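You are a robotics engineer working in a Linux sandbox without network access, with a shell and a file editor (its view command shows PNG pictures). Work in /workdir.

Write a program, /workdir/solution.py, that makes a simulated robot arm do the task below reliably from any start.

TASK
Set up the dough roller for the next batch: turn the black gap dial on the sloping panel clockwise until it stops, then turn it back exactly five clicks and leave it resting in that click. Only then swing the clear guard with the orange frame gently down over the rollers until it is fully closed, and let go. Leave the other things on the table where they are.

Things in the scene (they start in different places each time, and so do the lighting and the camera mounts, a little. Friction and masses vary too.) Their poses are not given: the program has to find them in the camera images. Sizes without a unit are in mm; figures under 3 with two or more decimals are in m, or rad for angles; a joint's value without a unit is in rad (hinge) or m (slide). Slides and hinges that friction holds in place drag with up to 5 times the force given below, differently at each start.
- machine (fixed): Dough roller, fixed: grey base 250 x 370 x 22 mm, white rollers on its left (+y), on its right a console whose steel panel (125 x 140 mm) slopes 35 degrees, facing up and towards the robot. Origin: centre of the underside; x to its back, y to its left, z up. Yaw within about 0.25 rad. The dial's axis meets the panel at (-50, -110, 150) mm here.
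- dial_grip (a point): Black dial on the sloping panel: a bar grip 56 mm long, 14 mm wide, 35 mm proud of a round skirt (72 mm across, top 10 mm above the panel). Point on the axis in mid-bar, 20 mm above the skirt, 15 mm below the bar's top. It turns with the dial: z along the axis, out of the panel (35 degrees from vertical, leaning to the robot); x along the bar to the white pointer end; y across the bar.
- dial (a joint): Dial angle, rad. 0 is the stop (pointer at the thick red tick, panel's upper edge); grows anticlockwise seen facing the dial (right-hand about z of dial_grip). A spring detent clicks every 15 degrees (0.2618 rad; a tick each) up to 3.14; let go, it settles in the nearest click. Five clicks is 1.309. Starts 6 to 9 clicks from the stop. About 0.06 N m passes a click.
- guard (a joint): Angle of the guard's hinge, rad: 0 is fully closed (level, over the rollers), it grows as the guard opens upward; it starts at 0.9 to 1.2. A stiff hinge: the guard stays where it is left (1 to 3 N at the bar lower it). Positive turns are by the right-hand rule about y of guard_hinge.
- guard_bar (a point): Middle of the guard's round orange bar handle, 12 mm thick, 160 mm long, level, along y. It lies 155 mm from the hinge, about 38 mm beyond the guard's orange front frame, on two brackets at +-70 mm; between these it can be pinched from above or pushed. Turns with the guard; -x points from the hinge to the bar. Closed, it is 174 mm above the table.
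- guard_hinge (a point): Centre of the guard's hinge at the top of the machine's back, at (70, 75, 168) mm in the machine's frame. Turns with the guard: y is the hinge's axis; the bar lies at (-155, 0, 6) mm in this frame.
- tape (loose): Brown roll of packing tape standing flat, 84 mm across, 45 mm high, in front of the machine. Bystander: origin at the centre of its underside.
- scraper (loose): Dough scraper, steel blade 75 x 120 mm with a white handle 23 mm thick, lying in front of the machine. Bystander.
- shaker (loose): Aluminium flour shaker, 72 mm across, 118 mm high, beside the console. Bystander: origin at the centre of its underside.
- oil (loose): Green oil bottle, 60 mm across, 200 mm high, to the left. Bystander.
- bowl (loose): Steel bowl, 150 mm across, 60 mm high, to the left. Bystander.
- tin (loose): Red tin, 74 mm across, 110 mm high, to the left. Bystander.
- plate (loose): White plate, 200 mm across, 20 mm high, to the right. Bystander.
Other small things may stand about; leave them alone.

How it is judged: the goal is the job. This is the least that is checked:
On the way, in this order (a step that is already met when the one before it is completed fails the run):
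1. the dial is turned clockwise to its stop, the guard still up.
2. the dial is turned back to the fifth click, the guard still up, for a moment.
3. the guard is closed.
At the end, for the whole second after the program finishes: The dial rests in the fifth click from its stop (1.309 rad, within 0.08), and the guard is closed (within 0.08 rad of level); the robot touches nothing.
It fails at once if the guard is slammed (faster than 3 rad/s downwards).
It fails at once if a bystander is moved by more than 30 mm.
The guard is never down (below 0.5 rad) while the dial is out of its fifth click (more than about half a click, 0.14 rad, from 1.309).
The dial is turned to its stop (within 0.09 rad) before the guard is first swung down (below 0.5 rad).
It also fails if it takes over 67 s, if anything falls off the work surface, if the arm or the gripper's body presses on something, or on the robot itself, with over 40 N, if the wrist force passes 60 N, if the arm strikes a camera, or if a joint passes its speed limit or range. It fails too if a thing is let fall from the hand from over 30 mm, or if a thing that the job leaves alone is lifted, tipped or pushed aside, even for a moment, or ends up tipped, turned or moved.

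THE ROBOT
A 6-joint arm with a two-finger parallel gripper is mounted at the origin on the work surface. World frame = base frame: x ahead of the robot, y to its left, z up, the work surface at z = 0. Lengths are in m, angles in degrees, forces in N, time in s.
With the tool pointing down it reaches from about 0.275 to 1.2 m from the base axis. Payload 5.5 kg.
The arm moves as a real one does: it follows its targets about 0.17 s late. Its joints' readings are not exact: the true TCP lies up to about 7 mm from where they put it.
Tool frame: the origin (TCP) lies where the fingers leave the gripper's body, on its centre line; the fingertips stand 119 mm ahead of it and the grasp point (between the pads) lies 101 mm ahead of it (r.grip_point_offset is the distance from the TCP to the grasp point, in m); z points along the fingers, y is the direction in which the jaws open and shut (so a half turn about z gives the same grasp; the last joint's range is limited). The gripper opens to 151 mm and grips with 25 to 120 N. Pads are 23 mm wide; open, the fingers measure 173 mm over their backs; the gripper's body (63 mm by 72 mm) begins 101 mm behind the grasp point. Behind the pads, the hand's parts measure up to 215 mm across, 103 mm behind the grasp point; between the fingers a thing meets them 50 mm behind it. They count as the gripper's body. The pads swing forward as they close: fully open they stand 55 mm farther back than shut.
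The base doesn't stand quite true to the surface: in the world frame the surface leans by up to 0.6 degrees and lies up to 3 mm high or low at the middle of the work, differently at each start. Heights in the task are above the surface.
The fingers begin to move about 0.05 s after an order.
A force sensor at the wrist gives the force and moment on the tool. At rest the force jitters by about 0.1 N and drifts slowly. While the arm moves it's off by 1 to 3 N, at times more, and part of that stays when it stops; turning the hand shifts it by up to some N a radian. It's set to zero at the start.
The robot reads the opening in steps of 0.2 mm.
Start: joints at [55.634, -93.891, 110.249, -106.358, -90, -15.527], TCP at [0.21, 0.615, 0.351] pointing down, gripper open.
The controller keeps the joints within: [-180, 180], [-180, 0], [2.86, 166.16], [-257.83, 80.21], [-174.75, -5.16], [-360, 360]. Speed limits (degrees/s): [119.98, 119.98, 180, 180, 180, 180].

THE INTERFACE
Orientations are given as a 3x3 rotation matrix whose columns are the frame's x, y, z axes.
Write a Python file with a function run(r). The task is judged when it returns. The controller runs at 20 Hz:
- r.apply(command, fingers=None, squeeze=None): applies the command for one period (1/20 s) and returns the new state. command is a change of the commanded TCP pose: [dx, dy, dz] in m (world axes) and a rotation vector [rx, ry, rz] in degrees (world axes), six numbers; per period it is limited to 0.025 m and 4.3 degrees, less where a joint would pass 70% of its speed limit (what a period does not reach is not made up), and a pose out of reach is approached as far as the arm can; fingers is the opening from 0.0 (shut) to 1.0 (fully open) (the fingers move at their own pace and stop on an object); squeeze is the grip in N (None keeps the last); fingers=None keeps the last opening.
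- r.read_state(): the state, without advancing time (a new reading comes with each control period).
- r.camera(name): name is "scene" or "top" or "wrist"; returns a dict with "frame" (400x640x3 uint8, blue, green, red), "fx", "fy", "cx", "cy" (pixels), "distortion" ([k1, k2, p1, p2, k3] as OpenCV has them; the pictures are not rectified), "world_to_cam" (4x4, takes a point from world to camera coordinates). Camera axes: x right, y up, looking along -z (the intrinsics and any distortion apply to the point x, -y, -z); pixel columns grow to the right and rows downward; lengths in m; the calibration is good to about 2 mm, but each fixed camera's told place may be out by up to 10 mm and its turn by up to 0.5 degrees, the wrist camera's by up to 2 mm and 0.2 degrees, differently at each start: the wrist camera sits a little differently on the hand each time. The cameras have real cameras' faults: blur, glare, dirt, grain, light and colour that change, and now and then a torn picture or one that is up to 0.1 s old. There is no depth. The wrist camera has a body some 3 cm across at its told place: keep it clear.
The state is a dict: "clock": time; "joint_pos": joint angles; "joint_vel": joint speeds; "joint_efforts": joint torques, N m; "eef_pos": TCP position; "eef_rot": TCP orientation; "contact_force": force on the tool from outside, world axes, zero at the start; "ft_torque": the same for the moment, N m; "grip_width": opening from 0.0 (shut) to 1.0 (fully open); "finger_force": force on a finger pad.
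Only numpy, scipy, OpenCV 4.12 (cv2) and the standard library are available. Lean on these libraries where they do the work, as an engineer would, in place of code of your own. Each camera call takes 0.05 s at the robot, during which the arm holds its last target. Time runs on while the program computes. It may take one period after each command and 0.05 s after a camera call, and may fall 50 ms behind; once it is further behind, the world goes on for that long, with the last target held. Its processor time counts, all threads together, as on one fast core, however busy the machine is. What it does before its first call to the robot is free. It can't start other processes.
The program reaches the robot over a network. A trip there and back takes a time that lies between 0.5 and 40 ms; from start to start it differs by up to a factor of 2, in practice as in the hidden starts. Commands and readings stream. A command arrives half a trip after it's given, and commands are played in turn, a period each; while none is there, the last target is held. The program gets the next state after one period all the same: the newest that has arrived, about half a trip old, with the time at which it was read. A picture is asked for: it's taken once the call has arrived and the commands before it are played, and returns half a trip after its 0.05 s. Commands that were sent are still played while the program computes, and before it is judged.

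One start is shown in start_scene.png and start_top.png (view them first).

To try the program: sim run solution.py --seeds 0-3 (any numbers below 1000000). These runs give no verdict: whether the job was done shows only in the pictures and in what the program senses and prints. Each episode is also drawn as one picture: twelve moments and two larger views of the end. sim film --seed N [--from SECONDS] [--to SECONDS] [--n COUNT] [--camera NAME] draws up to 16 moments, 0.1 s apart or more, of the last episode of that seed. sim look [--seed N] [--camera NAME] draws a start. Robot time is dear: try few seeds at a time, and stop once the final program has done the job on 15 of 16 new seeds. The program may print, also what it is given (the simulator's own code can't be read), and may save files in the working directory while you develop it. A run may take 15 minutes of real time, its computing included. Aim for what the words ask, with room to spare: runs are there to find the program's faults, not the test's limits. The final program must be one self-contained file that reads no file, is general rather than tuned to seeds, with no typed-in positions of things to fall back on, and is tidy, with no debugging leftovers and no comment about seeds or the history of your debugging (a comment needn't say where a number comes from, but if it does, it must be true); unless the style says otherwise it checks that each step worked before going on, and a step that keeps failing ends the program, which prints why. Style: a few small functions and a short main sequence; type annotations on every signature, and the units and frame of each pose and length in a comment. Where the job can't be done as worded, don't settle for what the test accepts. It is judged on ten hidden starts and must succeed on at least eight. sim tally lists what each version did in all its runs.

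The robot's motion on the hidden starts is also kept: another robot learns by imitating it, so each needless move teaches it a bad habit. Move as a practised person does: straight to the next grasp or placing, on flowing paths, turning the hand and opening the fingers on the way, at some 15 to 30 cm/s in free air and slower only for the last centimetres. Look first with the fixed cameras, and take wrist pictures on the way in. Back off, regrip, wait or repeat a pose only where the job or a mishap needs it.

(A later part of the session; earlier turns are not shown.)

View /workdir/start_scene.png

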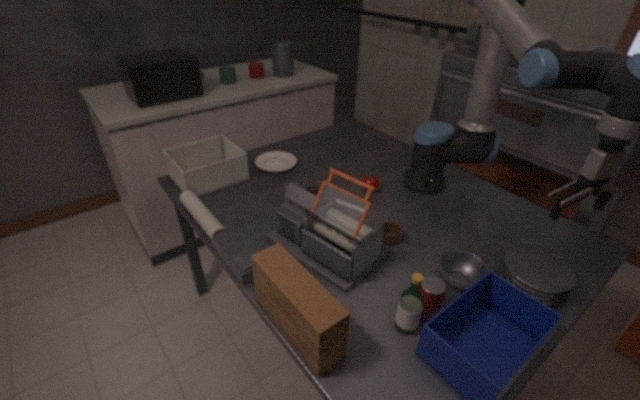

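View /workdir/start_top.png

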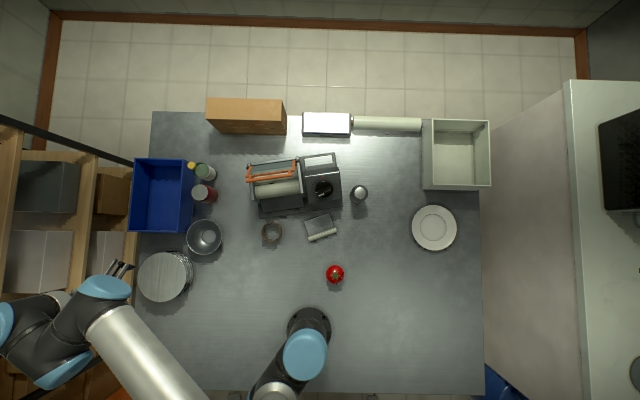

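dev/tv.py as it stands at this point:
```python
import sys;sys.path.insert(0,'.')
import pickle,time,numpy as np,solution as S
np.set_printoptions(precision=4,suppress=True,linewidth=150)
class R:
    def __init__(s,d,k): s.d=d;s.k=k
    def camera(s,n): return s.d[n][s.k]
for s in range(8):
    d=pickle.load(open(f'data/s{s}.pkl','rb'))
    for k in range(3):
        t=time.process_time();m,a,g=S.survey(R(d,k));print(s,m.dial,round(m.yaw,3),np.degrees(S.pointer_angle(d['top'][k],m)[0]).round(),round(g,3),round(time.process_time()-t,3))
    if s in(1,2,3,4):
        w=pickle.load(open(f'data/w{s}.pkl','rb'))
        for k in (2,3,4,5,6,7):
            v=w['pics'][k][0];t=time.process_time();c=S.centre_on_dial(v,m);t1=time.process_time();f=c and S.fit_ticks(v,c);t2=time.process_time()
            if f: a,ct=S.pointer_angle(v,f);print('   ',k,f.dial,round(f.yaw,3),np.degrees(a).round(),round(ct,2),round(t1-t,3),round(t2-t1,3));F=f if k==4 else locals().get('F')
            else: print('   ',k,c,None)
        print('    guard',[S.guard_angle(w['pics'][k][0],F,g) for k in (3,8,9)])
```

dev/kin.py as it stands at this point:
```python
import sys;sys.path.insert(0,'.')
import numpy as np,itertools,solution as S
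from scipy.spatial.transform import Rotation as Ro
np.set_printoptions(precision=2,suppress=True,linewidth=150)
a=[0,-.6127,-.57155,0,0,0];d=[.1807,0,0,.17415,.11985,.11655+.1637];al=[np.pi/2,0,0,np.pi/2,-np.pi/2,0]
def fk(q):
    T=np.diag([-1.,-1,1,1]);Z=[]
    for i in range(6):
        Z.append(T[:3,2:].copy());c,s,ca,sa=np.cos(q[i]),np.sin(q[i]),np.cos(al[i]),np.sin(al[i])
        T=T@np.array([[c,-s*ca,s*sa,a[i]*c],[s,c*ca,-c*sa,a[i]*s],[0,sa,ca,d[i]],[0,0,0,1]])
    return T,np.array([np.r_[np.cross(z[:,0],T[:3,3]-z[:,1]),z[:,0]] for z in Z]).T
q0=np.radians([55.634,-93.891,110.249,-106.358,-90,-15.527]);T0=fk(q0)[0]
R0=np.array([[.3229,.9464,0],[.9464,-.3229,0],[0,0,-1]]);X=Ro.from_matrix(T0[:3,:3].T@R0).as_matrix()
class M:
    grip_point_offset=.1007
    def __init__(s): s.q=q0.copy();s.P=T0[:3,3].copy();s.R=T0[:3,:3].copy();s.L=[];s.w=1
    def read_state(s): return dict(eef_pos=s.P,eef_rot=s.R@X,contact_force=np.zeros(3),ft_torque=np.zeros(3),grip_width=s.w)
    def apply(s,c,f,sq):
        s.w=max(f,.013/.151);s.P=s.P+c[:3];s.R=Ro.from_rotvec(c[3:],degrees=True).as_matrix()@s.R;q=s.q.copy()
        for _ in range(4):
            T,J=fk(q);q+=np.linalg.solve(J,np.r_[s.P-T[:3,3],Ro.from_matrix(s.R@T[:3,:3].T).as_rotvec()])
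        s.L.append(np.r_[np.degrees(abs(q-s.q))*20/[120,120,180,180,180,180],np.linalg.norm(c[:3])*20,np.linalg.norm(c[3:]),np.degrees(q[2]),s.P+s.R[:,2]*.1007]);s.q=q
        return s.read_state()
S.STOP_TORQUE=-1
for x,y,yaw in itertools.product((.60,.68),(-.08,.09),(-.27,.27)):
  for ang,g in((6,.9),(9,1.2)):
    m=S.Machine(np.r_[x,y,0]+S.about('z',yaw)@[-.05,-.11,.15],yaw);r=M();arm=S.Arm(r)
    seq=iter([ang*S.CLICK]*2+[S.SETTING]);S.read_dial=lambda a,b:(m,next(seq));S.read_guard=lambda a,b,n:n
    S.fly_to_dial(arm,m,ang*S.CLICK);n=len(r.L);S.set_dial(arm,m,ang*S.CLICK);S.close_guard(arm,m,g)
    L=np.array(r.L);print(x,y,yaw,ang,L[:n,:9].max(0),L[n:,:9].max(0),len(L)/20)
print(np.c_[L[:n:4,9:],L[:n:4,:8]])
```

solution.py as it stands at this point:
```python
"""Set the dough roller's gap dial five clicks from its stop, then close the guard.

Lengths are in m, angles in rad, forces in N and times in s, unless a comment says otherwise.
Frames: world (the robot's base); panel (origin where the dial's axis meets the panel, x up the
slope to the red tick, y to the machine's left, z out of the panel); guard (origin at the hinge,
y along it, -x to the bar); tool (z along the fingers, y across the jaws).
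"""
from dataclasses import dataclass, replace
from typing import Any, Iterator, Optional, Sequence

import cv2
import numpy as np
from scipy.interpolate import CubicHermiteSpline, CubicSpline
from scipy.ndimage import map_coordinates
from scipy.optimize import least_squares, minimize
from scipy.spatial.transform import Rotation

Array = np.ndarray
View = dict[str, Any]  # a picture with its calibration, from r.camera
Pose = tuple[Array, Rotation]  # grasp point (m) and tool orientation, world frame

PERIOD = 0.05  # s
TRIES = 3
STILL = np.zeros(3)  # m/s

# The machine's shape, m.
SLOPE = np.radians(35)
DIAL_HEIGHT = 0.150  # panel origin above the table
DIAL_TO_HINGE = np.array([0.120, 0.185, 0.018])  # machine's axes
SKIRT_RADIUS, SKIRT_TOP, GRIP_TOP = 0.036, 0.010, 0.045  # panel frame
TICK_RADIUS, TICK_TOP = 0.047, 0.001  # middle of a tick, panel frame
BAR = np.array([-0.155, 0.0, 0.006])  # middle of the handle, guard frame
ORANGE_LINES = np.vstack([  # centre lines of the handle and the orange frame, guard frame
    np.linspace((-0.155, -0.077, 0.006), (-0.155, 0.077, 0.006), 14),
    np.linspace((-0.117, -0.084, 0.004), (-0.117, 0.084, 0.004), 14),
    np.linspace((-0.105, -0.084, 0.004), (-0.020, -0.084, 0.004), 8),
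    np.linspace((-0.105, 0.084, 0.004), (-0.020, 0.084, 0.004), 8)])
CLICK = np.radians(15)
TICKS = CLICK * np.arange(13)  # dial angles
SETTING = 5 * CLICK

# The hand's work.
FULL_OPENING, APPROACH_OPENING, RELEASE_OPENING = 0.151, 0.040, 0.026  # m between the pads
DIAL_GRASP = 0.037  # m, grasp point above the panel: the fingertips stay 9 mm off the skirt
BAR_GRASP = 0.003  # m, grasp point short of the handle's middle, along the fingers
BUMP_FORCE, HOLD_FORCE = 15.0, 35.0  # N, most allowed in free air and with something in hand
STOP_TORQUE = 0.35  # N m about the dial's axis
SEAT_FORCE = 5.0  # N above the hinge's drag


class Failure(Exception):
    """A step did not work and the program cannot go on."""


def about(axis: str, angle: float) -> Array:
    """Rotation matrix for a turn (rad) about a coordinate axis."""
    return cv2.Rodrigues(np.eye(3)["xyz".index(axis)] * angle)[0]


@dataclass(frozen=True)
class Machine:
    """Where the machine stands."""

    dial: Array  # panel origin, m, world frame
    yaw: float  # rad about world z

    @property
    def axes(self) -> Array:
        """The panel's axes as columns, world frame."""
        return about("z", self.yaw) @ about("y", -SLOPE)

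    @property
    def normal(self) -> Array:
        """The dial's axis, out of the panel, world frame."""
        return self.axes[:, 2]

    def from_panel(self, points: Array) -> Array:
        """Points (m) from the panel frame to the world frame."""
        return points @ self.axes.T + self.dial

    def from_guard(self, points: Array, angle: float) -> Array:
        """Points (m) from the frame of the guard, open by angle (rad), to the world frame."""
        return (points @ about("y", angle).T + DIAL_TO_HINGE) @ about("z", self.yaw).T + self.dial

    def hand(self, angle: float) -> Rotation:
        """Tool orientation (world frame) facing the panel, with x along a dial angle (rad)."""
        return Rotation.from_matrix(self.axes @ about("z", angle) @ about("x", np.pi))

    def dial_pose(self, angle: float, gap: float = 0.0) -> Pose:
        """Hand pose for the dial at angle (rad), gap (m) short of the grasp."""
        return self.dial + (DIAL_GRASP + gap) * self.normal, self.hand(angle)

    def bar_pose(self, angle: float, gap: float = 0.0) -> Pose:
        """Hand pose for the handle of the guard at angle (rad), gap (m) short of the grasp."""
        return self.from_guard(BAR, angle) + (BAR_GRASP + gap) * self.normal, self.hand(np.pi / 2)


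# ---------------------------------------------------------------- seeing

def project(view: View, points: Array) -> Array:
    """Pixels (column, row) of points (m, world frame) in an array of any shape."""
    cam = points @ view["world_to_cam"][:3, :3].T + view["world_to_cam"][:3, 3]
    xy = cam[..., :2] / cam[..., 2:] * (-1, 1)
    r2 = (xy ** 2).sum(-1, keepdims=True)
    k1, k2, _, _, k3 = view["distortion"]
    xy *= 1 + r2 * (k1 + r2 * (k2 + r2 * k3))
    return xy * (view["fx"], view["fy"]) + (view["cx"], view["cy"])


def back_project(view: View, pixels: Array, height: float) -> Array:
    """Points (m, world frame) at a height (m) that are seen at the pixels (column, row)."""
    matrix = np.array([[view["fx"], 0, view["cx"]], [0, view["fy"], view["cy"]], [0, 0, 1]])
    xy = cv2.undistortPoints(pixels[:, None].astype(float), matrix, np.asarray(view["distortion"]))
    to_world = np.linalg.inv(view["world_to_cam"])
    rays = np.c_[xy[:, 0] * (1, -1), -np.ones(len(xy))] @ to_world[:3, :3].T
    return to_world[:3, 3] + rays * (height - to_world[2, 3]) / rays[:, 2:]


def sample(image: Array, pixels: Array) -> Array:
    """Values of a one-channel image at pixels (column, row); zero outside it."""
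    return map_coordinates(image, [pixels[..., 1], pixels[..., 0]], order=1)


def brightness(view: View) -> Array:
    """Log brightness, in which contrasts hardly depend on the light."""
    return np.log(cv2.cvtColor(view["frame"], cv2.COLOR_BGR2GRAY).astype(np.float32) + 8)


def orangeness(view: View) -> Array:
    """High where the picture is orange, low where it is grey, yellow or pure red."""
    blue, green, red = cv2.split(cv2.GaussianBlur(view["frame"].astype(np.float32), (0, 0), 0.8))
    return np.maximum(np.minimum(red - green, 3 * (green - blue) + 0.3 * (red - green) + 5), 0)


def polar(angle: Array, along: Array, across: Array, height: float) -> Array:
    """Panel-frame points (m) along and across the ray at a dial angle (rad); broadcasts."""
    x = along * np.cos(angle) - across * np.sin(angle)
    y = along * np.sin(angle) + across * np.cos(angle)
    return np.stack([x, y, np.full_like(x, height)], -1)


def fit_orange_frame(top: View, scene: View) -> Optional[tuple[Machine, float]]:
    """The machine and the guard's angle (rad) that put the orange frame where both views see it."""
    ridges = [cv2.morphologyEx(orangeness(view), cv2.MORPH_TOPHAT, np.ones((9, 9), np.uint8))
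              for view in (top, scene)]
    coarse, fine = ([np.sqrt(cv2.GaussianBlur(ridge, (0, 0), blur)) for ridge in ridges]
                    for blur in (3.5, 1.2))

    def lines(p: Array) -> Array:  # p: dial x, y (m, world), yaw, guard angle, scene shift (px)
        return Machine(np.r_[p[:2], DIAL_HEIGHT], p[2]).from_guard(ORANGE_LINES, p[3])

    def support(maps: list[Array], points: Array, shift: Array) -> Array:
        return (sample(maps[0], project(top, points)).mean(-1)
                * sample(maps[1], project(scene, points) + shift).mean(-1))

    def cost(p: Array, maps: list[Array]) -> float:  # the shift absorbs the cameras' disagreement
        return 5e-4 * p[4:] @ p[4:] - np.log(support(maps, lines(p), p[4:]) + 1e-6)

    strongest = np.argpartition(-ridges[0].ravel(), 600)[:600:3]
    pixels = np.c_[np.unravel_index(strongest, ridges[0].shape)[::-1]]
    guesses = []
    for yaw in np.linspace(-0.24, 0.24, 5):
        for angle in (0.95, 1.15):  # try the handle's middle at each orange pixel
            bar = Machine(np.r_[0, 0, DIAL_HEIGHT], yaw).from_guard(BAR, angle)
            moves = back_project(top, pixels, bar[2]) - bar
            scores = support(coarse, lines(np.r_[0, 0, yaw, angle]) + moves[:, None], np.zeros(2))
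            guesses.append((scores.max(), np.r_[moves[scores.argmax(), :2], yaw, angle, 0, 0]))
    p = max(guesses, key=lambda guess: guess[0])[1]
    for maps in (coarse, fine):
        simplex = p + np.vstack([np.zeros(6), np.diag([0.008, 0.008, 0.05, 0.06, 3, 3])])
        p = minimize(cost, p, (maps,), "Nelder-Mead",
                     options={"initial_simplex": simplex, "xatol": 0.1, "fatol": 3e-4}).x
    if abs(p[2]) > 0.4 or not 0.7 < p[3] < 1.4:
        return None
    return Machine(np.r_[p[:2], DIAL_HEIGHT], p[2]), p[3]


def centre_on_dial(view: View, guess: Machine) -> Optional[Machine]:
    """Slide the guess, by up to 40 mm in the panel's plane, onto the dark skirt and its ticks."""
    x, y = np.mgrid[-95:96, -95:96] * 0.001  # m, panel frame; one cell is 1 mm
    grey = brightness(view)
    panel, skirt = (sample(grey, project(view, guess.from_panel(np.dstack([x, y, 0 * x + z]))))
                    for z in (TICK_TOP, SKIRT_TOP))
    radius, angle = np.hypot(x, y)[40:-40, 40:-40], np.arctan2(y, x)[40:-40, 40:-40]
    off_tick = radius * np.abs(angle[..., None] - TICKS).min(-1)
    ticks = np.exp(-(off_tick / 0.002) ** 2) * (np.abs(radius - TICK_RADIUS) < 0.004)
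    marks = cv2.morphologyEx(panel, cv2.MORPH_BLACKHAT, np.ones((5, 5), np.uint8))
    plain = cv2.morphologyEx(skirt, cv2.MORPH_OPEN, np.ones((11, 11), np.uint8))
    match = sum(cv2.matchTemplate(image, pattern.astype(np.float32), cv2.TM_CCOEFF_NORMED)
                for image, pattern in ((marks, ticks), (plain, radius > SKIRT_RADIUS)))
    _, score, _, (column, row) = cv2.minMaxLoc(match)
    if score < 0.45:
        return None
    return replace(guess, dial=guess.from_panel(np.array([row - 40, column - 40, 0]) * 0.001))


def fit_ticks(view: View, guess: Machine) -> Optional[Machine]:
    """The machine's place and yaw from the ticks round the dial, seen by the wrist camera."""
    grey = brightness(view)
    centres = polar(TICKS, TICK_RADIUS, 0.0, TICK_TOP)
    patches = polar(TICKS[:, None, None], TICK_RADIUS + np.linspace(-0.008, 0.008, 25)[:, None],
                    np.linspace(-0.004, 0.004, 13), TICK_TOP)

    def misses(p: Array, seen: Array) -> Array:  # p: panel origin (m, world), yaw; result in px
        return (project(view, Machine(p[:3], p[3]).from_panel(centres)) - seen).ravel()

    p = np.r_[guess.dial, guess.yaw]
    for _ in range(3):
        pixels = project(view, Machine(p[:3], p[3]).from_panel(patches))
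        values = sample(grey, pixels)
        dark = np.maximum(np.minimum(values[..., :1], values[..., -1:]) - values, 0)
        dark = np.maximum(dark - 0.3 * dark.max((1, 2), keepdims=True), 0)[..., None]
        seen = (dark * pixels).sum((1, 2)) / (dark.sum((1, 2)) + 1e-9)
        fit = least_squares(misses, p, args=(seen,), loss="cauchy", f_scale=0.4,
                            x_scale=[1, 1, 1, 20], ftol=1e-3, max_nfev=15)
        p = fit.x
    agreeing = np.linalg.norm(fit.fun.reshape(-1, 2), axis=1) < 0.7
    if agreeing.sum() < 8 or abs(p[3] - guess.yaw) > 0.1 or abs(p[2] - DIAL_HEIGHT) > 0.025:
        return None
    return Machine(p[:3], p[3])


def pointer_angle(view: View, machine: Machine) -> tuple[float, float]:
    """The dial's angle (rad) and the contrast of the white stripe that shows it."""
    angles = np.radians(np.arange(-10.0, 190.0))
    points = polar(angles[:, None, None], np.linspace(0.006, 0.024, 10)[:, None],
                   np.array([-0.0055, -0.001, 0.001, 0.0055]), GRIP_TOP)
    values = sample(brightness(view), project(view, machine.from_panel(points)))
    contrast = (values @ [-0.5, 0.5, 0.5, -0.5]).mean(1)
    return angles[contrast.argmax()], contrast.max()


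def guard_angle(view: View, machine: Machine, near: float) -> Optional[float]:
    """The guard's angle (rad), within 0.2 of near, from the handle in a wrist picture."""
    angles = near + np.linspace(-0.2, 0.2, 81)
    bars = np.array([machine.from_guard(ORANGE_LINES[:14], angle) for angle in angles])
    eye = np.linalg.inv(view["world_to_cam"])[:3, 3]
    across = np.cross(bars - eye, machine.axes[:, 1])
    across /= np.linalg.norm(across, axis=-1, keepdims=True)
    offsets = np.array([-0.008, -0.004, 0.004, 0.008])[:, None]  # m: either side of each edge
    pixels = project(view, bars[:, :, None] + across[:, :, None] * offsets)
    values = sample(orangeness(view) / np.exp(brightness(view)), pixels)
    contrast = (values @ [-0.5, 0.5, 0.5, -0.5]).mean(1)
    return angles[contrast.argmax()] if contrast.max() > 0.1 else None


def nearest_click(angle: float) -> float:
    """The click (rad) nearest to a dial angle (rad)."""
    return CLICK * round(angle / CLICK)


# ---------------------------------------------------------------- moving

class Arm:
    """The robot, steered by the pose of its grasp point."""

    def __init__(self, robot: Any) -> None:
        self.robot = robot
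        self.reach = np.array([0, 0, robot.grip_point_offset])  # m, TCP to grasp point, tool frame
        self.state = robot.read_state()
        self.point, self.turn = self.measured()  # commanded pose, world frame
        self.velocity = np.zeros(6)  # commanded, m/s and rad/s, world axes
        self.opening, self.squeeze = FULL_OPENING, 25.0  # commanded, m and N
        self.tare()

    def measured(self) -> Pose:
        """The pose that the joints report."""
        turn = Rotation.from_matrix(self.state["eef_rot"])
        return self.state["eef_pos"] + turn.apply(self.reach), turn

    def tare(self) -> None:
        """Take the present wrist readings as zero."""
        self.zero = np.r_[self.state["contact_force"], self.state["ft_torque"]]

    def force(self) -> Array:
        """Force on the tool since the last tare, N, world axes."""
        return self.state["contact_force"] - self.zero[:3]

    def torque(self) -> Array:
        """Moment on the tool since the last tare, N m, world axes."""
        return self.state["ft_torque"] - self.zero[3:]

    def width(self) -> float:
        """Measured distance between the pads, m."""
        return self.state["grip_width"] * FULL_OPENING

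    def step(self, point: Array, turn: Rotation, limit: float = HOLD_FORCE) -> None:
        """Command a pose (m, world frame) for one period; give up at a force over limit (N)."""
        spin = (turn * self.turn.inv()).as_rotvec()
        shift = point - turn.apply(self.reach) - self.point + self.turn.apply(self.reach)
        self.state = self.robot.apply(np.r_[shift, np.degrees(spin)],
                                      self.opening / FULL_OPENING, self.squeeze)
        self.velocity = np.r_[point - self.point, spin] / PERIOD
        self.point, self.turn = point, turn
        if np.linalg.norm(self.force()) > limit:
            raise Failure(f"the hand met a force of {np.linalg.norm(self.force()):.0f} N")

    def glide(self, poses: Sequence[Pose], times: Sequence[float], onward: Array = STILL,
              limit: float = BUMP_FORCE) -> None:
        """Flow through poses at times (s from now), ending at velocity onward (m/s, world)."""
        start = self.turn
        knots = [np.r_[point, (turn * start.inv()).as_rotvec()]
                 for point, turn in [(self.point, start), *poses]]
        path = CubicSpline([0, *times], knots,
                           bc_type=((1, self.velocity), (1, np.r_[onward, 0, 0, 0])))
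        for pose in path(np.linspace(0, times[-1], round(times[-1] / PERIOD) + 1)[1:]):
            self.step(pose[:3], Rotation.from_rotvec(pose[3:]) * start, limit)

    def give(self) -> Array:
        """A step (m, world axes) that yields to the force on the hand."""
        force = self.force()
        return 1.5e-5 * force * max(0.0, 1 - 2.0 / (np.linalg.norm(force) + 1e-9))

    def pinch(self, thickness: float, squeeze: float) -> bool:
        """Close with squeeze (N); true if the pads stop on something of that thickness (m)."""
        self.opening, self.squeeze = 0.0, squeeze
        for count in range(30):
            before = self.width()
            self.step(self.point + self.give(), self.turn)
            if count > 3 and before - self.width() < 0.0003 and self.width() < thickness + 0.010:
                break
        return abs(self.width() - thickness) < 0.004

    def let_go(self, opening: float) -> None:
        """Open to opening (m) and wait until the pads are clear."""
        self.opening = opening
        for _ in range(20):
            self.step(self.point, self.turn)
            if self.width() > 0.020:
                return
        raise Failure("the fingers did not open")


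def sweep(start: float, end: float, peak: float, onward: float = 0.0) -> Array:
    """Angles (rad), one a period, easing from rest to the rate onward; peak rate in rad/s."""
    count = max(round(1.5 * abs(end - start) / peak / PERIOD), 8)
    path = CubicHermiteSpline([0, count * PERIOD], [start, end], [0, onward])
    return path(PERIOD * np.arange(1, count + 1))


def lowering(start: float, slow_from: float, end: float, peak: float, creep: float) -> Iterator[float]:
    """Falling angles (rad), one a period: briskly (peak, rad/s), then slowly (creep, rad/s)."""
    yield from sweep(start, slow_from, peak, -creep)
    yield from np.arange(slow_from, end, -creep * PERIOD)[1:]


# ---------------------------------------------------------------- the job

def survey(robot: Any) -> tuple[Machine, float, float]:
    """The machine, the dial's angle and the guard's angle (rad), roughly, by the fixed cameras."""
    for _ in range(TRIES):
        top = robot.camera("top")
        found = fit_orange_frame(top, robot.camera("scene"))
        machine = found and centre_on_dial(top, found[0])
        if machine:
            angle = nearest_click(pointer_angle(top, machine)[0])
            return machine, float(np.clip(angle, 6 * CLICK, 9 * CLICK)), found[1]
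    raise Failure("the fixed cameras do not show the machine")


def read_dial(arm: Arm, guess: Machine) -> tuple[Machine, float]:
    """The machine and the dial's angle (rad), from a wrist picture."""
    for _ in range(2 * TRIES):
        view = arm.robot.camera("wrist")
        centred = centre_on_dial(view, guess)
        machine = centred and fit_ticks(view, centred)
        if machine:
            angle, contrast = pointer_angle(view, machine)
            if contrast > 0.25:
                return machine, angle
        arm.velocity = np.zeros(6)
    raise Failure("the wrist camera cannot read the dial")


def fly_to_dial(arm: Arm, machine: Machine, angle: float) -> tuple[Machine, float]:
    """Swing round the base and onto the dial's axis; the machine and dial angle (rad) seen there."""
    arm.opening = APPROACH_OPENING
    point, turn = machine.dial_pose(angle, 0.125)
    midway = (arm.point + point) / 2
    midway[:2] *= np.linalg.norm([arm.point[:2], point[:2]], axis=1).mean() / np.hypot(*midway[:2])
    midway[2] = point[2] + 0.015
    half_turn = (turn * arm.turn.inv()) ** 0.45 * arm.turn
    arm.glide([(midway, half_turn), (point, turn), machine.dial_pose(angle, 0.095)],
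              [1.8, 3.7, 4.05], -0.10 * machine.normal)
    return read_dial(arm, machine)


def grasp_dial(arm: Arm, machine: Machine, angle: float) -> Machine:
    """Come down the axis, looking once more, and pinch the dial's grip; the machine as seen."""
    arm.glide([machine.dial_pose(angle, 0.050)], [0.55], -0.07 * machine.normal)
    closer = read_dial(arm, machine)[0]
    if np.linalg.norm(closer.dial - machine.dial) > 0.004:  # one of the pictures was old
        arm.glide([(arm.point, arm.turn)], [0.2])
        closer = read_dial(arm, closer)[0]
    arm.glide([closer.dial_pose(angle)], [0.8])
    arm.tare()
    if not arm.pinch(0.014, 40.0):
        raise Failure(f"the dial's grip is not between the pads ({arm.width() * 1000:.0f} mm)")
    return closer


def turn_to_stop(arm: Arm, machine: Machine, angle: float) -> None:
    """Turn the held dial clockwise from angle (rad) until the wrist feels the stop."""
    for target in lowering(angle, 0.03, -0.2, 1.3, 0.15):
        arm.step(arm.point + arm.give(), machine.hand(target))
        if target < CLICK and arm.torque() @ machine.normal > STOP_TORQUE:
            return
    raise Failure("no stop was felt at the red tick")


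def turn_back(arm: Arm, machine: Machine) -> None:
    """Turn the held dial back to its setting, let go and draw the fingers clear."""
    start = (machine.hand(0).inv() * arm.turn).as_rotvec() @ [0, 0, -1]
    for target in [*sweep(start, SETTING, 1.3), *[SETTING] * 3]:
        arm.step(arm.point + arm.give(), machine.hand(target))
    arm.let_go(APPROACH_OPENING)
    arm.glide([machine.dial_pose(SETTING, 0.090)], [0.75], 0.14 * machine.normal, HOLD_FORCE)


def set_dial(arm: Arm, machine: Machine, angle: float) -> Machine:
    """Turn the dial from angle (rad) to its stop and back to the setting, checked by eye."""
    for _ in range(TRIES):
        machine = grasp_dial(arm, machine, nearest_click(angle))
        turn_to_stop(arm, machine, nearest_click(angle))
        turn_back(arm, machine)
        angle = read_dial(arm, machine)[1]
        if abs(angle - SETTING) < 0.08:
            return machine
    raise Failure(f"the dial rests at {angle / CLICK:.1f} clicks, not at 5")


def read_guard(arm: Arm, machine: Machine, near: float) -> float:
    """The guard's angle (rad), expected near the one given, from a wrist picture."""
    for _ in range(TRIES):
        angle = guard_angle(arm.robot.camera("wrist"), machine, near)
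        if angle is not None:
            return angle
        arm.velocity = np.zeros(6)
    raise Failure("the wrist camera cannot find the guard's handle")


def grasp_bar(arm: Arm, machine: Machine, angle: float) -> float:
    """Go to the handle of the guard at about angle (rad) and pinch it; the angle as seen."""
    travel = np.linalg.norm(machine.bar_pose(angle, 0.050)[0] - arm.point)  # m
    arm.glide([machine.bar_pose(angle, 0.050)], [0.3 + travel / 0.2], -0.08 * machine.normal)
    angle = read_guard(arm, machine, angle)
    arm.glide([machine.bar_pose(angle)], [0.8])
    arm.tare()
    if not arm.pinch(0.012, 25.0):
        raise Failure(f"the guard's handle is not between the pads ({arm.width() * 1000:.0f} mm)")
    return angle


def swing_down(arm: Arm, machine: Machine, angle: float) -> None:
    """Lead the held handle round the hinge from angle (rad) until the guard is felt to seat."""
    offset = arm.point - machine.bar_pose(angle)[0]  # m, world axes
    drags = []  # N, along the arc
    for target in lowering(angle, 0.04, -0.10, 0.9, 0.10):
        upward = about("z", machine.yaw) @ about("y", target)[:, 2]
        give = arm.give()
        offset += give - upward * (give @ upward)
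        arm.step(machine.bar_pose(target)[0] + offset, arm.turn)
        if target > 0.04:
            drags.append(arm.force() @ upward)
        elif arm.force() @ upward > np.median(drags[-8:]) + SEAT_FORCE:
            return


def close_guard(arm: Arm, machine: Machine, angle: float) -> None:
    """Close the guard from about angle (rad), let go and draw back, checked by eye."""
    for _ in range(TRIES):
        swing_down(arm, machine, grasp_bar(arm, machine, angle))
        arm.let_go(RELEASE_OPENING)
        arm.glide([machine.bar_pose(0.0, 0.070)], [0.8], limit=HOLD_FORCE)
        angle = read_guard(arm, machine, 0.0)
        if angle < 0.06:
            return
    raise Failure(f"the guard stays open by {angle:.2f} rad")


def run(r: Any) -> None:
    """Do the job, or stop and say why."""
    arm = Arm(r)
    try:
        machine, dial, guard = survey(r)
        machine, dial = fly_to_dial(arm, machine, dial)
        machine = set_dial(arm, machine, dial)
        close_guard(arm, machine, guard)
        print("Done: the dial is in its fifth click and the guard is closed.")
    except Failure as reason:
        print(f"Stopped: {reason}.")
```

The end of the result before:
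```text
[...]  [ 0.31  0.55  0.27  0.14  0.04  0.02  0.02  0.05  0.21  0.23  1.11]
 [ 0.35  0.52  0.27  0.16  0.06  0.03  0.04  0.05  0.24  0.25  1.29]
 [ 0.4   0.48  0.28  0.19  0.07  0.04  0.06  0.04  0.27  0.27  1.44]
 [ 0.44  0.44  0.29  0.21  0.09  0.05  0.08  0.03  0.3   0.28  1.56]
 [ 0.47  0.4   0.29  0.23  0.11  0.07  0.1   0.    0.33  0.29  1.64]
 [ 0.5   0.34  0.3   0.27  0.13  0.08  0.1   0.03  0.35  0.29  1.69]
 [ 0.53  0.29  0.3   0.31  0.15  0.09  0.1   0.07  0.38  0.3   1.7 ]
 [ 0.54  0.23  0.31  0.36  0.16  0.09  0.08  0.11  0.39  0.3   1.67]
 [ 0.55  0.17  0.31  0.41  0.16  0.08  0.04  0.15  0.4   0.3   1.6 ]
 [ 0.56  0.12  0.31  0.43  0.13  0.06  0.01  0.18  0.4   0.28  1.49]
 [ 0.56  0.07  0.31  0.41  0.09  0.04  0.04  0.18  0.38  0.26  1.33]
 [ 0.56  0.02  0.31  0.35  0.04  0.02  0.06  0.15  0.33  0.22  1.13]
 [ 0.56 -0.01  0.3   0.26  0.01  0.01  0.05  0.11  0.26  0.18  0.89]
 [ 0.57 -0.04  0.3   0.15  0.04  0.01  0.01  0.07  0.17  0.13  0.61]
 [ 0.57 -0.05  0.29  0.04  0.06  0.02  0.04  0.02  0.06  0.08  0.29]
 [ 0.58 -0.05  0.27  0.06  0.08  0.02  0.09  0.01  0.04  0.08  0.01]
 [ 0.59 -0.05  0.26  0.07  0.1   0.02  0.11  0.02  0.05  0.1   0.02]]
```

```bash
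cd /workdir; python3 - <<'E'
s=open('solution.py').read()
s=s.replace('''    points = polar(angles[:, None, None], np.linspace(0.006, 0.024, 10)[:, None],
                   np.array([-0.0055, -0.001, 0.001, 0.0055]), GRIP_TOP)
    values = sample(brightness(view), project(view, machine.from_panel(points)))
    contrast = (values @ [-0.5, 0.5, 0.5, -0.5]).mean(1)
''','''    across = np.array([-0.005, -0.001, 0.001, 0.005])  # m: beside, on, on and beside the white
    points = np.hstack([polar(angles[:, None, None], np.linspace(*span, 8)[:, None], across, height)
                        for span, height in (((0.006, 0.024), GRIP_TOP), ((0.030, 0.034), SKIRT_TOP))])
    values = sample(brightness(view), project(view, machine.from_panel(points)))
    contrast = (values @ [-0.5, 0.5, 0.5, -0.5]).mean(1)
''').replace("white stripe that shows it","white marks on its grip and skirt")
s=s.replace('''    for maps in (coarse, fine):
''','''    for maps in (coarse, fine, fine):
''').replace("for blur in (3.5, 1.2))","for blur in (3.5, 0.7))")
s=s.replace('''            angle = nearest_click(pointer_angle(top, machine)[0])
''','''            level = back_project(top, project(top, machine.dial[None]), DIAL_HEIGHT)[0]
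            machine = replace(machine, dial=level)
            angle = nearest_click(pointer_angle(top, machine)[0])
''')
s=s.replace('''    midway[:2] *= np.linalg.norm([arm.point[:2], point[:2]], axis=1).mean() / np.hypot(*midway[:2])
    midway[2] = point[2] + 0.015
    half_turn = (turn * arm.turn.inv()) ** 0.45 * arm.turn
    arm.glide([(midway, half_turn), (point, turn), machine.dial_pose(angle, 0.095)],
              [1.8, 3.7, 4.05], -0.10 * machine.normal)
''','''    midway[:2] *= 1 + 0.04 / np.hypot(*midway[:2])  # bowed away from the base
    midway[2] = point[2] + 0.04  # and over the bottles and the raised guard
    half_turn = (turn * arm.turn.inv()) ** 0.4 * arm.turn
    time = 0.5 + np.linalg.norm(point - arm.point) / 0.23
    arm.glide([(midway, half_turn), (point, turn), machine.dial_pose(angle, 0.095)],
              [0.45 * time, time, time + 0.3], -0.10 * machine.normal)
''')
open('solution.py','w').write(s)
s=open('dev/kin.py').read()
s=s.replace("s.q=q\n","s.q=q;s.H=getattr(s,'H',[])+[HP@(s.R@X).T+s.P]\n").replace("class M:","HP=np.array([[x,y*sg,z] for x in(-.012,.012) for sg in(-1,1) for y,z in((.031,.119),(.035,.09),(.055,.06),(.06,.03),(.06,0))]+[[.11,-.009,-.09]])\nclass M:")
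s=s.replace("len(L)/20)","len(L)/20,[round(np.linalg.norm(np.array(h)[:,:,None]-m.from_guard(S.ORANGE_LINES,g),axis=-1).min(),3) for h in (r.H[:n],r.H[n:-100])])").replace("((6,.9),(9,1.2))","((6,.9),(9,.9),(9,1.2))")
open('dev/kin.py','w').write(s)
E
python3 dev/tv.py; python3 dev/kin.py
```

```text
0 [ 0.5883 -0.0307  0.15  ] -0.205 133.0 1.231 0.097
0 [ 0.5882 -0.0305  0.15  ] -0.206 133.0 1.235 0.099
0 [ 0.5887 -0.0307  0.15  ] -0.205 133.0 1.233 0.097
1 [ 0.5959 -0.0987  0.15  ] 0.089 135.0 1.141 0.11
1 [ 0.5953 -0.0984  0.15  ] 0.081 136.0 1.105 0.111
1 [ 0.5954 -0.0991  0.15  ] 0.096 133.0 1.129 0.127
    2 [ 0.5993 -0.1087  0.142 ] 0.09 135.0 1.17 0.014 0.012
    3 [ 0.5976 -0.1078  0.1435] 0.09 135.0 1.06 0.013 0.01
    4 [ 0.5974 -0.1078  0.1434] 0.089 135.0 1.09 0.013 0.009
    5 [ 0.5973 -0.1075  0.1437] 0.092 135.0 1.11 0.013 0.009
    6 [ 0.5966 -0.1057  0.1439] 0.092 135.0 1.14 0.013 0.01
    7 [ 0.597  -0.1062  0.1436] 0.092 136.0 1.17 0.013 0.011
    guard [np.float64(0.9536079451969681), np.float64(0.9486079451969681), np.float64(0.9836079451969681)]
2 [ 0.6249 -0.0566  0.15  ] 0.212 118.0 1.204 0.115
2 [ 0.6253 -0.0556  0.15  ] 0.229 118.0 1.196 0.12
2 [ 0.6254 -0.057   0.15  ] 0.225 117.0 1.191 0.111
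    2 [ 0.6162 -0.057   0.1444] 0.2 119.0 0.9 0.013 0.009
    3 [ 0.616  -0.0567  0.1444] 0.203 119.0 0.91 0.013 0.009
    4 [ 0.6156 -0.0567  0.1447] 0.204 120.0 0.92 0.013 0.009
    5 [ 0.6156 -0.0566  0.1446] 0.205 119.0 0.86 0.013 0.009
    6 [ 0.6144 -0.0562  0.1449] 0.204 119.0 1.0 0.013 0.009
    7 [ 0.6151 -0.0566  0.1445] 0.207 120.0 0.55 0.013 0.009
    guard [np.float64(1.0658178340449092), np.float64(1.005817834044909), np.float64(1.0608178340449093)]
3 [ 0.5681 -0.1475  0.15  ] 0.039 131.0 0.918 0.094
3 [ 0.5685 -0.1469  0.15  ] 0.043 132.0 0.914 0.101
3 [ 0.569 -0.147  0.15 ] 0.043 133.0 0.918 0.096
    2 Machine(dial=array([ 0.5627, -0.1353,  0.146 ]), yaw=np.float64(0.04307419699857932)) None
    3 [ 0.5646 -0.1368  0.143 ] 0.05 134.0 1.17 0.014 0.009
    4 [ 0.5651 -0.1369  0.1424] 0.051 134.0 1.12 0.013 0.009
    5 [ 0.5653 -0.1368  0.1425] 0.053 134.0 1.17 0.015 0.01
    6 [ 0.5652 -0.1357  0.1428] 0.053 134.0 1.26 0.013 0.01
    7 [ 0.564  -0.1357  0.1441] 0.042 133.0 0.75 0.013 0.009
    guard [np.float64(0.9732277494003474), np.float64(0.9782277494003475), np.float64(0.9882277494003475)]
4 [ 0.59   -0.0828  0.15  ] -0.214 118.0 0.976 0.106
4 [ 0.5902 -0.082   0.15  ] -0.218 120.0 0.964 0.104
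4 [ 0.5903 -0.0822  0.15  ] -0.211 119.0 0.971 0.095
    2 [ 0.5953 -0.084   0.1448] -0.179 117.0 0.77 0.013 0.011
    3 [ 0.5944 -0.0837  0.1446] -0.186 117.0 0.83 0.012 0.009
    4 [ 0.5939 -0.0833  0.1452] -0.185 117.0 0.84 0.012 0.009
    5 [ 0.5941 -0.0831  0.1453] -0.183 117.0 1.05 0.012 0.01
    6 [ 0.5937 -0.0818  0.1463] -0.185 117.0 0.7 0.013 0.01
    7 [ 0.5933 -0.0819  0.1473] -0.186 117.0 0.6 0.013 0.008
    guard [np.float64(0.986426636157404), np.float64(0.996426636157404), np.float64(1.011426636157404)]
5 [ 0.6035 -0.0645  0.15  ] 0.239 93.0 1.163 0.105
5 [ 0.6032 -0.0649  0.15  ] 0.241 92.0 1.156 0.103
5 [ 0.6042 -0.0648  0.15  ] 0.245 94.0 1.168 0.11
6 [ 0.5863 -0.1205  0.15  ] -0.067 130.0 1.056 0.101
6 [ 0.5871 -0.1205  0.15  ] -0.048 131.0 1.198 0.102
6 [ 0.587  -0.1208  0.15  ] -0.043 129.0 1.174 0.09
7 [ 0.6236 -0.1632  0.15  ] 0.225 118.0 1.217 0.092
7 [ 0.6245 -0.1625  0.15  ] 0.228 121.0 1.213 0.079
7 [ 0.6243 -0.1631  0.15  ] 0.224 120.0 1.21 0.092
0.6 -0.08 -0.27 6 [  0.54   0.2    0.06   0.16   0.17   0.33   0.3    0.66 145.99] [  0.5    0.23   0.08   0.24   0.17   0.42   0.24   3.75 151.71] 15.45 [np.float64(0.122), np.float64(0.057)]
0.6 -0.08 -0.27 9 [  0.56   0.2    0.07   0.16   0.2    0.42   0.29   1.11 145.99] [  0.5    0.23   0.08   0.24   0.17   0.42   0.24   3.79 151.71] 16.3 [np.float64(0.12), np.float64(0.057)]
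0.6 -0.08 -0.27 9 [  0.56   0.2    0.07   0.16   0.2    0.42   0.29   1.11 145.99] [  0.46   0.24   0.08   0.24   0.16   0.42   0.24   3.79 151.71] 16.95 [np.float64(0.151), np.float64(0.035)]
0.6 -0.08 0.27 6 [  0.54   0.2    0.07   0.11   0.15   0.4    0.31   0.83 135.04] [  0.26   0.17   0.07   0.25   0.04   0.42   0.24   3.75 151.68] 15.85 [np.float64(0.084), np.float64(0.057)]
0.6 -0.08 0.27 9 [  0.57   0.2    0.06   0.12   0.18   0.5    0.31   1.46 135.04] [  0.26   0.17   0.07   0.25   0.04   0.42   0.24   3.79 151.68] 16.7 [np.float64(0.084), np.float64(0.057)]
0.6 -0.08 0.27 9 [  0.57   0.2    0.06   0.12   0.18   0.5    0.31   1.46 135.04] [  0.29   0.17   0.07   0.25   0.05   0.42   0.24   3.79 151.68] 17.35 [np.float64(0.116), np.float64(0.035)]
0.6 0.09 -0.27 6 [  0.37   0.19   0.09   0.11   0.12   0.23   0.28   0.8  147.7 ] [  0.39   0.27   0.1    0.19   0.15   0.42   0.24   3.75 152.7 ] 14.75 [np.float64(0.122), np.float64(0.057)]
0.6 0.09 -0.27 9 [  0.4    0.2    0.1    0.11   0.15   0.34   0.28   1.34 147.7 ] [  0.39   0.27   0.1    0.19   0.15   0.42   0.24   3.79 152.7 ] 15.6 [np.float64(0.12), np.float64(0.057)]
0.6 0.09 -0.27 9 [  0.4    0.2    0.1    0.11   0.15   0.34   0.28   1.34 147.7 ] [  0.34   0.26   0.11   0.19   0.13   0.42   0.24   3.79 152.7 ] 16.25 [np.float64(0.151), np.float64(0.035)]
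0.6 0.09 0.27 6 [  0.51   0.19   0.07   0.15   0.17   0.38   0.3    0.99 141.81] [  0.41   0.23   0.08   0.22   0.12   0.42   0.24   3.75 153.86] 15.15 [np.float64(0.094), np.float64(0.057)]
0.6 0.09 0.27 9 [  0.55   0.2    0.08   0.15   0.21   0.49   0.3    1.73 141.81] [  0.41   0.23   0.08   0.22   0.12   0.42   0.24   3.79 153.86] 16.0 [np.float64(0.095), np.float64(0.057)]
0.6 0.09 0.27 9 [  0.55   0.2    0.08   0.15   0.21   0.49   0.3    1.73 141.81] [  0.4    0.23   0.08   0.22   0.12   0.42   0.24   3.79 153.86] 16.65 [np.float64(0.129), np.float64(0.035)]
0.68 -0.08 -0.27 6 [  0.37   0.16   0.05   0.11   0.11   0.24   0.3    0.64 143.32] [  0.34   0.21   0.08   0.18   0.13   0.42   0.24   3.75 146.04] 15.55 [np.float64(0.122), np.float64(0.057)]
0.68 -0.08 -0.27 9 [  0.37   0.15   0.06   0.11   0.14   0.33   0.3    1.08 143.32] [  0.34   0.21   0.08   0.18   0.13   0.42   0.24   3.79 146.04] 16.4 [np.float64(0.12), np.float64(0.057)]
0.68 -0.08 -0.27 9 [  0.37   0.15   0.06   0.11   0.14   0.33   0.3    1.08 143.32] [  0.31   0.21   0.1    0.18   0.11   0.42   0.24   3.79 146.04] 17.05 [np.float64(0.151), np.float64(0.035)]
0.68 -0.08 0.27 6 [  0.43   0.16   0.06   0.1    0.12   0.33   0.31   0.8  131.82] [  0.23   0.18   0.07   0.2    0.05   0.42   0.24   3.75 147.43] 16.0 [np.float64(0.105), np.float64(0.057)]
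0.68 -0.08 0.27 9 [  0.44   0.16   0.06   0.1    0.15   0.41   0.31   1.41 131.82] [  0.23   0.18   0.07   0.2    0.05   0.42   0.24   3.79 147.43] 16.85 [np.float64(0.105), np.float64(0.057)]
0.68 -0.08 0.27 9 [  0.44   0.16   0.06   0.1    0.15   0.41   0.31   1.41 131.82] [  0.25   0.18   0.07   0.2    0.06   0.42   0.24   3.79 147.43] 17.5 [np.float64(0.139), np.float64(0.035)]
0.68 0.09 -0.27 6 [  0.27   0.14   0.08   0.1    0.07   0.19   0.28   0.76 144.04] [  0.27   0.21   0.11   0.16   0.1    0.42   0.24   3.75 147.03] 14.9 [np.float64(0.122), np.float64(0.057)]
0.68 0.09 -0.27 9 [  0.28   0.14   0.09   0.12   0.1    0.3    0.28   1.28 144.04] [  0.27   0.21   0.11   0.16   0.1    0.42   0.24   3.79 147.03] 15.75 [np.float64(0.12), np.float64(0.057)]
0.68 0.09 -0.27 9 [  0.28   0.14   0.09   0.12   0.1    0.3    0.28   1.28 144.04] [  0.23   0.21   0.12   0.16   0.09   0.42   0.24   3.79 147.03] 16.4 [np.float64(0.151), np.float64(0.035)]
0.68 0.09 0.27 6 [  0.38   0.15   0.06   0.12   0.14   0.31   0.3    0.95 138.41] [  0.31   0.21   0.08   0.18   0.1    0.42   0.24   3.75 148.33] 15.3 [np.float64(0.11), np.float64(0.057)]
0.68 0.09 0.27 9 [  0.4    0.15   0.07   0.12   0.17   0.41   0.3    1.67 138.41] [  0.31   0.21   0.08   0.18   0.1    0.42   0.24   3.79 148.33] 16.15 [np.float64(0.11), np.float64(0.057)]
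0.68 0.09 0.27 9 [  0.4    0.15   0.07   0.12   0.17   0.41   0.3    1.67 138.41] [  0.3    0.21   0.08   0.18   0.09   0.42   0.24   3.79 148.33] 16.8 [np.float64(0.146), np.float64(0.035)]
[[ 0.21  0.62  0.25  0.01  0.    0.    0.    0.    0.01  0.01  0.04]
 [ 0.22  0.61  0.25  0.05  0.04  0.01  0.01  0.02  0.07  0.09  0.34]
 [ 0.23  0.59  0.26  0.09  0.07  0.03  0.01  0.03  0.12  0.15  0.61]
 [ 0.26  0.56  0.27  0.13  0.1   0.03  0.01  0.04  0.17  0.2   0.85]
 [ 0.29  0.52  0.28  0.16  0.12  0.04  0.01  0.04  0.22  0.24  1.06]
 [ 0.32  0.47  0.29  0.2   0.13  0.05  0.01  0.04  0.26  0.27  1.24]
 [ 0.35  0.42  0.3   0.23  0.14  0.05  0.03  0.03  0.3   0.29  1.39]
 [ 0.38  0.37  0.31  0.26  0.15  0.06  0.05  0.02  0.34  0.3   1.51]
 [ 0.41  0.32  0.32  0.3   0.15  0.06  0.07  0.01  0.37  0.3   1.6 ]
 [ 0.44  0.27  0.33  0.33  0.15  0.07  0.08  0.05  0.39  0.29  1.65]
 [ 0.46  0.22  0.33  0.37  0.14  0.07  0.07  0.09  0.4   0.28  1.67]
 [ 0.48  0.17  0.34  0.39  0.12  0.06  0.06  0.13  0.41  0.26  1.65]
 [ 0.5   0.12  0.34  0.4   0.09  0.05  0.03  0.16  0.4   0.24  1.59]
 [ 0.51  0.08  0.34  0.38  0.06  0.04  0.    0.17  0.38  0.22  1.49]
 [ 0.53  0.04  0.33  0.33  0.01  0.03  0.01  0.15  0.34  0.2   1.35]
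 [ 0.54  0.01  0.33  0.26  0.03  0.02  0.01  0.12  0.28  0.17  1.17]
 [ 0.55 -0.02  0.32  0.18  0.06  0.02  0.01  0.09  0.22  0.15  0.96]
 [ 0.55 -0.04  0.31  0.1   0.07  0.02  0.03  0.06  0.14  0.12  0.71]
 [ 0.56 -0.05  0.29  0.02  0.08  0.02  0.07  0.03  0.06  0.1   0.42]
 [ 0.57 -0.05  0.28  0.05  0.09  0.03  0.1   0.01  0.03  0.1   0.09]
 [ 0.59 -0.05  0.26  0.08  0.1   0.03  0.12  0.02  0.06  0.1   0.04]]
```

```bash
cd /workdir; python3 - <<'E'
s=open('solution.py').read()
s=s.replace('''    def lines(p: Array) -> Array:  # p: dial x, y (m, world), yaw, guard angle, scene shift (px)
        return Machine(np.r_[p[:2], DIAL_HEIGHT], p[2]).from_guard(ORANGE_LINES, p[3])
''','''    grey = cv2.GaussianBlur(brightness(top), (0, 0), 2)
    rim = polar(2 * TICKS[1:, None], SKIRT_RADIUS + np.array([-0.008, 0.008]), 0.0, SKIRT_TOP)

    def placed(p: Array) -> Machine:  # p: dial x, y (m, world), yaw, guard angle, scene shift (px)
        return Machine(np.r_[p[:2], DIAL_HEIGHT], p[2])
''')
s=s.replace('''        return 5e-4 * p[4:] @ p[4:] - np.log(support(maps, lines(p), p[4:]) + 1e-6)
''','''        orange = support(maps, placed(p).from_guard(ORANGE_LINES, p[3]), p[4:])
        inside, outside = sample(grey, project(top, placed(p).from_panel(rim))).mean(0)
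        return 5e-4 * p[4:] @ p[4:] - np.log(orange + 1e-6) - 2 * (outside - inside)
''')
s=s.replace('''            bar = Machine(np.r_[0, 0, DIAL_HEIGHT], yaw).from_guard(BAR, angle)
            moves = back_project(top, pixels, bar[2]) - bar
            scores = support(coarse, lines(np.r_[0, 0, yaw, angle]) + moves[:, None], np.zeros(2))
''','''            lines = placed(np.r_[0, 0, yaw]).from_guard(ORANGE_LINES, angle)
            bar = lines[:14].mean(0)
            moves = back_project(top, pixels, bar[2]) - bar
            scores = support(coarse, lines + moves[:, None], np.zeros(2))
''').replace("(coarse, fine, fine)","(coarse, fine)").replace("(3.5, 0.7)","(3.5, 1.0)").replace("    return Machine(np.r_[p[:2], DIAL_HEIGHT], p[2]), p[3]","    return placed(p), p[3]")
s=s.replace("that put the orange frame where both views see it.","that best explain the orange frame and dark dial.").replace("fit_orange_frame","fit_machine")
open('solution.py','w').write(s)
E
python3 dev/tv.py | grep -v '^    [0-9]'
cat > dev/tail.py <<'E'

import pickle as _pk
_run=run
class _Rec:
    def __init__(s,r): s.r=r;s.grip_point_offset=r.grip_point_offset;s.L=[];s.pics=[];s.ev=[];s.tag=''
    def read_state(s): return s.r.read_state()
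    def apply(s,c,f=None,q=None):
        st=s.r.apply(c,f,q);s.L.append((s.tag,st,np.array(c),f));return st
    def camera(s,n):
        v=s.r.camera(n);s.pics.append((n,s.tag,len(s.L),v));return v
def _wrap(name,rec):
    f=globals()[name]
    def g(*a,**k):
        old=rec.tag;rec.tag=name;o=f(*a,**k);rec.tag=old
        flat=[]
        for x in (o if isinstance(o,tuple) else (o,)): flat+=[*x.dial,x.yaw] if isinstance(x,Machine) else [] if x is None else [x]
        rec.ev.append((name,len(rec.L),flat))
        if name in('survey','read_dial','read_guard'): print(name,round(rec.L[-1][1]['clock'],2) if rec.L else 0,np.round(flat,4))
        return o
    globals()[name]=g
def run(r):
    np.set_printoptions(suppress=True)
    rec=_Rec(r)
    for n in 'survey read_dial read_guard fly_to_dial grasp_dial turn_to_stop turn_back grasp_bar swing_down close_guard'.split(): _wrap(n,rec)
    try: _run(rec)
    finally:
        name='data/r_%d.pkl'%(int(rec.pics[0][3]['world_to_cam'][0,3]*1e6)%1000000)
        _pk.dump(dict(L=rec.L,pics=rec.pics,ev=rec.ev),open(name,'wb'));print(name)
E
cat > dev/touch.py <<'E'

_gd=grasp_dial
def grasp_dial(arm,machine,angle):
    arm.glide([machine.dial_pose(angle,.05)],[.55]);arm.glide([(arm.point,arm.turn)],[.3]);m=read_dial(arm,machine)[0]
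    arm.opening=0;arm.glide([m.dial_pose(angle,.038)],[.7]);arm.glide([(arm.point,arm.turn)],[.3]);arm.tare()
    for g in np.arange(.038,.012,-.0003):
        arm.step(*m.dial_pose(angle,g));f=arm.force()@m.normal
        if f>1.5: print('tip height',round((arm.measured()[0]-m.dial)@m.normal-.0183,4),'cmd',round(g+DIAL_GRASP-.0183,4),round(f,1))
        if f>5: break
    arm.glide([m.dial_pose(angle,.05)],[.3],limit=40);arm.opening=.04;arm.glide([m.dial_pose(angle,.095)],[.6],limit=40)
    return _gd(arm,m,angle)
E
cat solution.py dev/touch.py dev/tail.py > dev/try.py; sim run dev/try.py --seeds 1-2
```

```text
0 [ 0.5897 -0.0312  0.15  ] -0.171 132.0 1.184 0.217
0 [ 0.5899 -0.0311  0.15  ] -0.173 133.0 1.181 0.198
0 [ 0.5897 -0.0311  0.15  ] -0.172 132.0 1.183 0.205
1 [ 0.5947 -0.098   0.15  ] 0.071 137.0 0.927 0.214
1 [ 0.5946 -0.0979  0.15  ] 0.072 137.0 0.929 0.218
1 [ 0.5947 -0.098   0.15  ] 0.071 137.0 0.927 0.242
    guard [np.float64(0.9524579140864201), np.float64(0.9474579140864201), np.float64(0.98245791408642)]
2 [ 0.6256 -0.0566  0.15  ] 0.241 117.0 1.12 0.16
2 [ 0.626  -0.0553  0.15  ] 0.243 119.0 1.126 0.162
2 [ 0.6262 -0.0576  0.15  ] 0.248 116.0 1.134 0.164
    guard [np.float64(1.0644734433034955), np.float64(1.0094734433034955), np.float64(1.0644734433034955)]
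3 [ 0.5687 -0.1469  0.15  ] 0.046 133.0 0.977 0.203
3 [ 0.5685 -0.1466  0.15  ] 0.055 132.0 0.985 0.199
3 [ 0.5687 -0.147   0.15  ] 0.048 132.0 0.971 0.188
    guard [np.float64(0.9713901774571584), np.float64(0.9763901774571584), np.float64(0.9863901774571584)]
4 [ 0.5899 -0.0829  0.15  ] -0.21 117.0 0.972 0.228
4 [ 0.5901 -0.0829  0.15  ] -0.212 118.0 0.966 0.123
4 [ 0.59   -0.0829  0.15  ] -0.211 118.0 0.97 0.102
    guard [np.float64(0.9848594635982392), np.float64(0.9998594635982392), np.float64(1.0098594635982392)]
5 [ 0.6024 -0.0648  0.15  ] 0.204 93.0 0.853 0.111
5 [ 0.6023 -0.0639  0.15  ] 0.206 93.0 0.856 0.105
5 [ 0.6026 -0.0646  0.15  ] 0.207 93.0 0.858 0.11
6 [ 0.5868 -0.1204  0.15  ] -0.047 129.0 1.035 0.166
6 [ 0.5869 -0.1203  0.15  ] -0.045 130.0 1.035 0.147
6 [ 0.5868 -0.1211  0.15  ] -0.045 128.0 1.036 0.184
7 [ 0.6241 -0.1621  0.15  ] 0.246 120.0 1.142 0.138
7 [ 0.6241 -0.1621  0.15  ] 0.245 120.0 1.141 0.148
7 [ 0.6239 -0.1621  0.15  ] 0.243 119.0 1.14 0.138
seed 1: ran (12.58 s, 0.07 s of it while the program computed)
  peaks (forces smoothed over 0.04 s; joint_speed as a share of its limit): {'wrist_N': 55.44, 'joint_speed': 0.48}
  printed:
    survey 0 [ 0.5947 -0.0979  0.15    0.0719  2.3562  0.9287]
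    read_dial 4.42 [ 0.599  -0.1088  0.1431  0.0869  2.3562]
    read_dial 5.34 [ 0.5986 -0.1085  0.1436  0.0895  2.3562]
    tip height 0.0449 cmd 0.0438 4.5
    tip height 0.0447 cmd 0.0435 17.0
    read_dial 10.12 [ 0.5984 -0.1085  0.1437  0.0886  2.3562]
    Stopped: the hand met a force of 47 N.
    data/r_934661.pkl
seed 2: ran (12.62 s, 0.07 s of it while the program computed)
  peaks (forces smoothed over 0.04 s; joint_speed as a share of its limit): {'wrist_N': 32.85, 'joint_speed': 0.44}
  printed:
    survey 0 [ 0.6257 -0.0567  0.15    0.239   2.0944  1.117 ]
    read_dial 4.36 [ 0.6161 -0.0567  0.1444  0.203   2.0769]
    read_dial 5.29 [ 0.6162 -0.0567  0.1442  0.203   2.0769]
    tip height 0.0447 cmd 0.0435 11.8
    read_dial 10.07 [ 0.6159 -0.0567  0.1446  0.2031  2.0769]
    Stopped: the hand met a force of 35 N.
    data/r_978314.pkl
seed 1 drawn, picture: /workdir/pics/film_14_1.png
seed 2 drawn, picture: /workdir/pics/film_14_2.png
2 run
```

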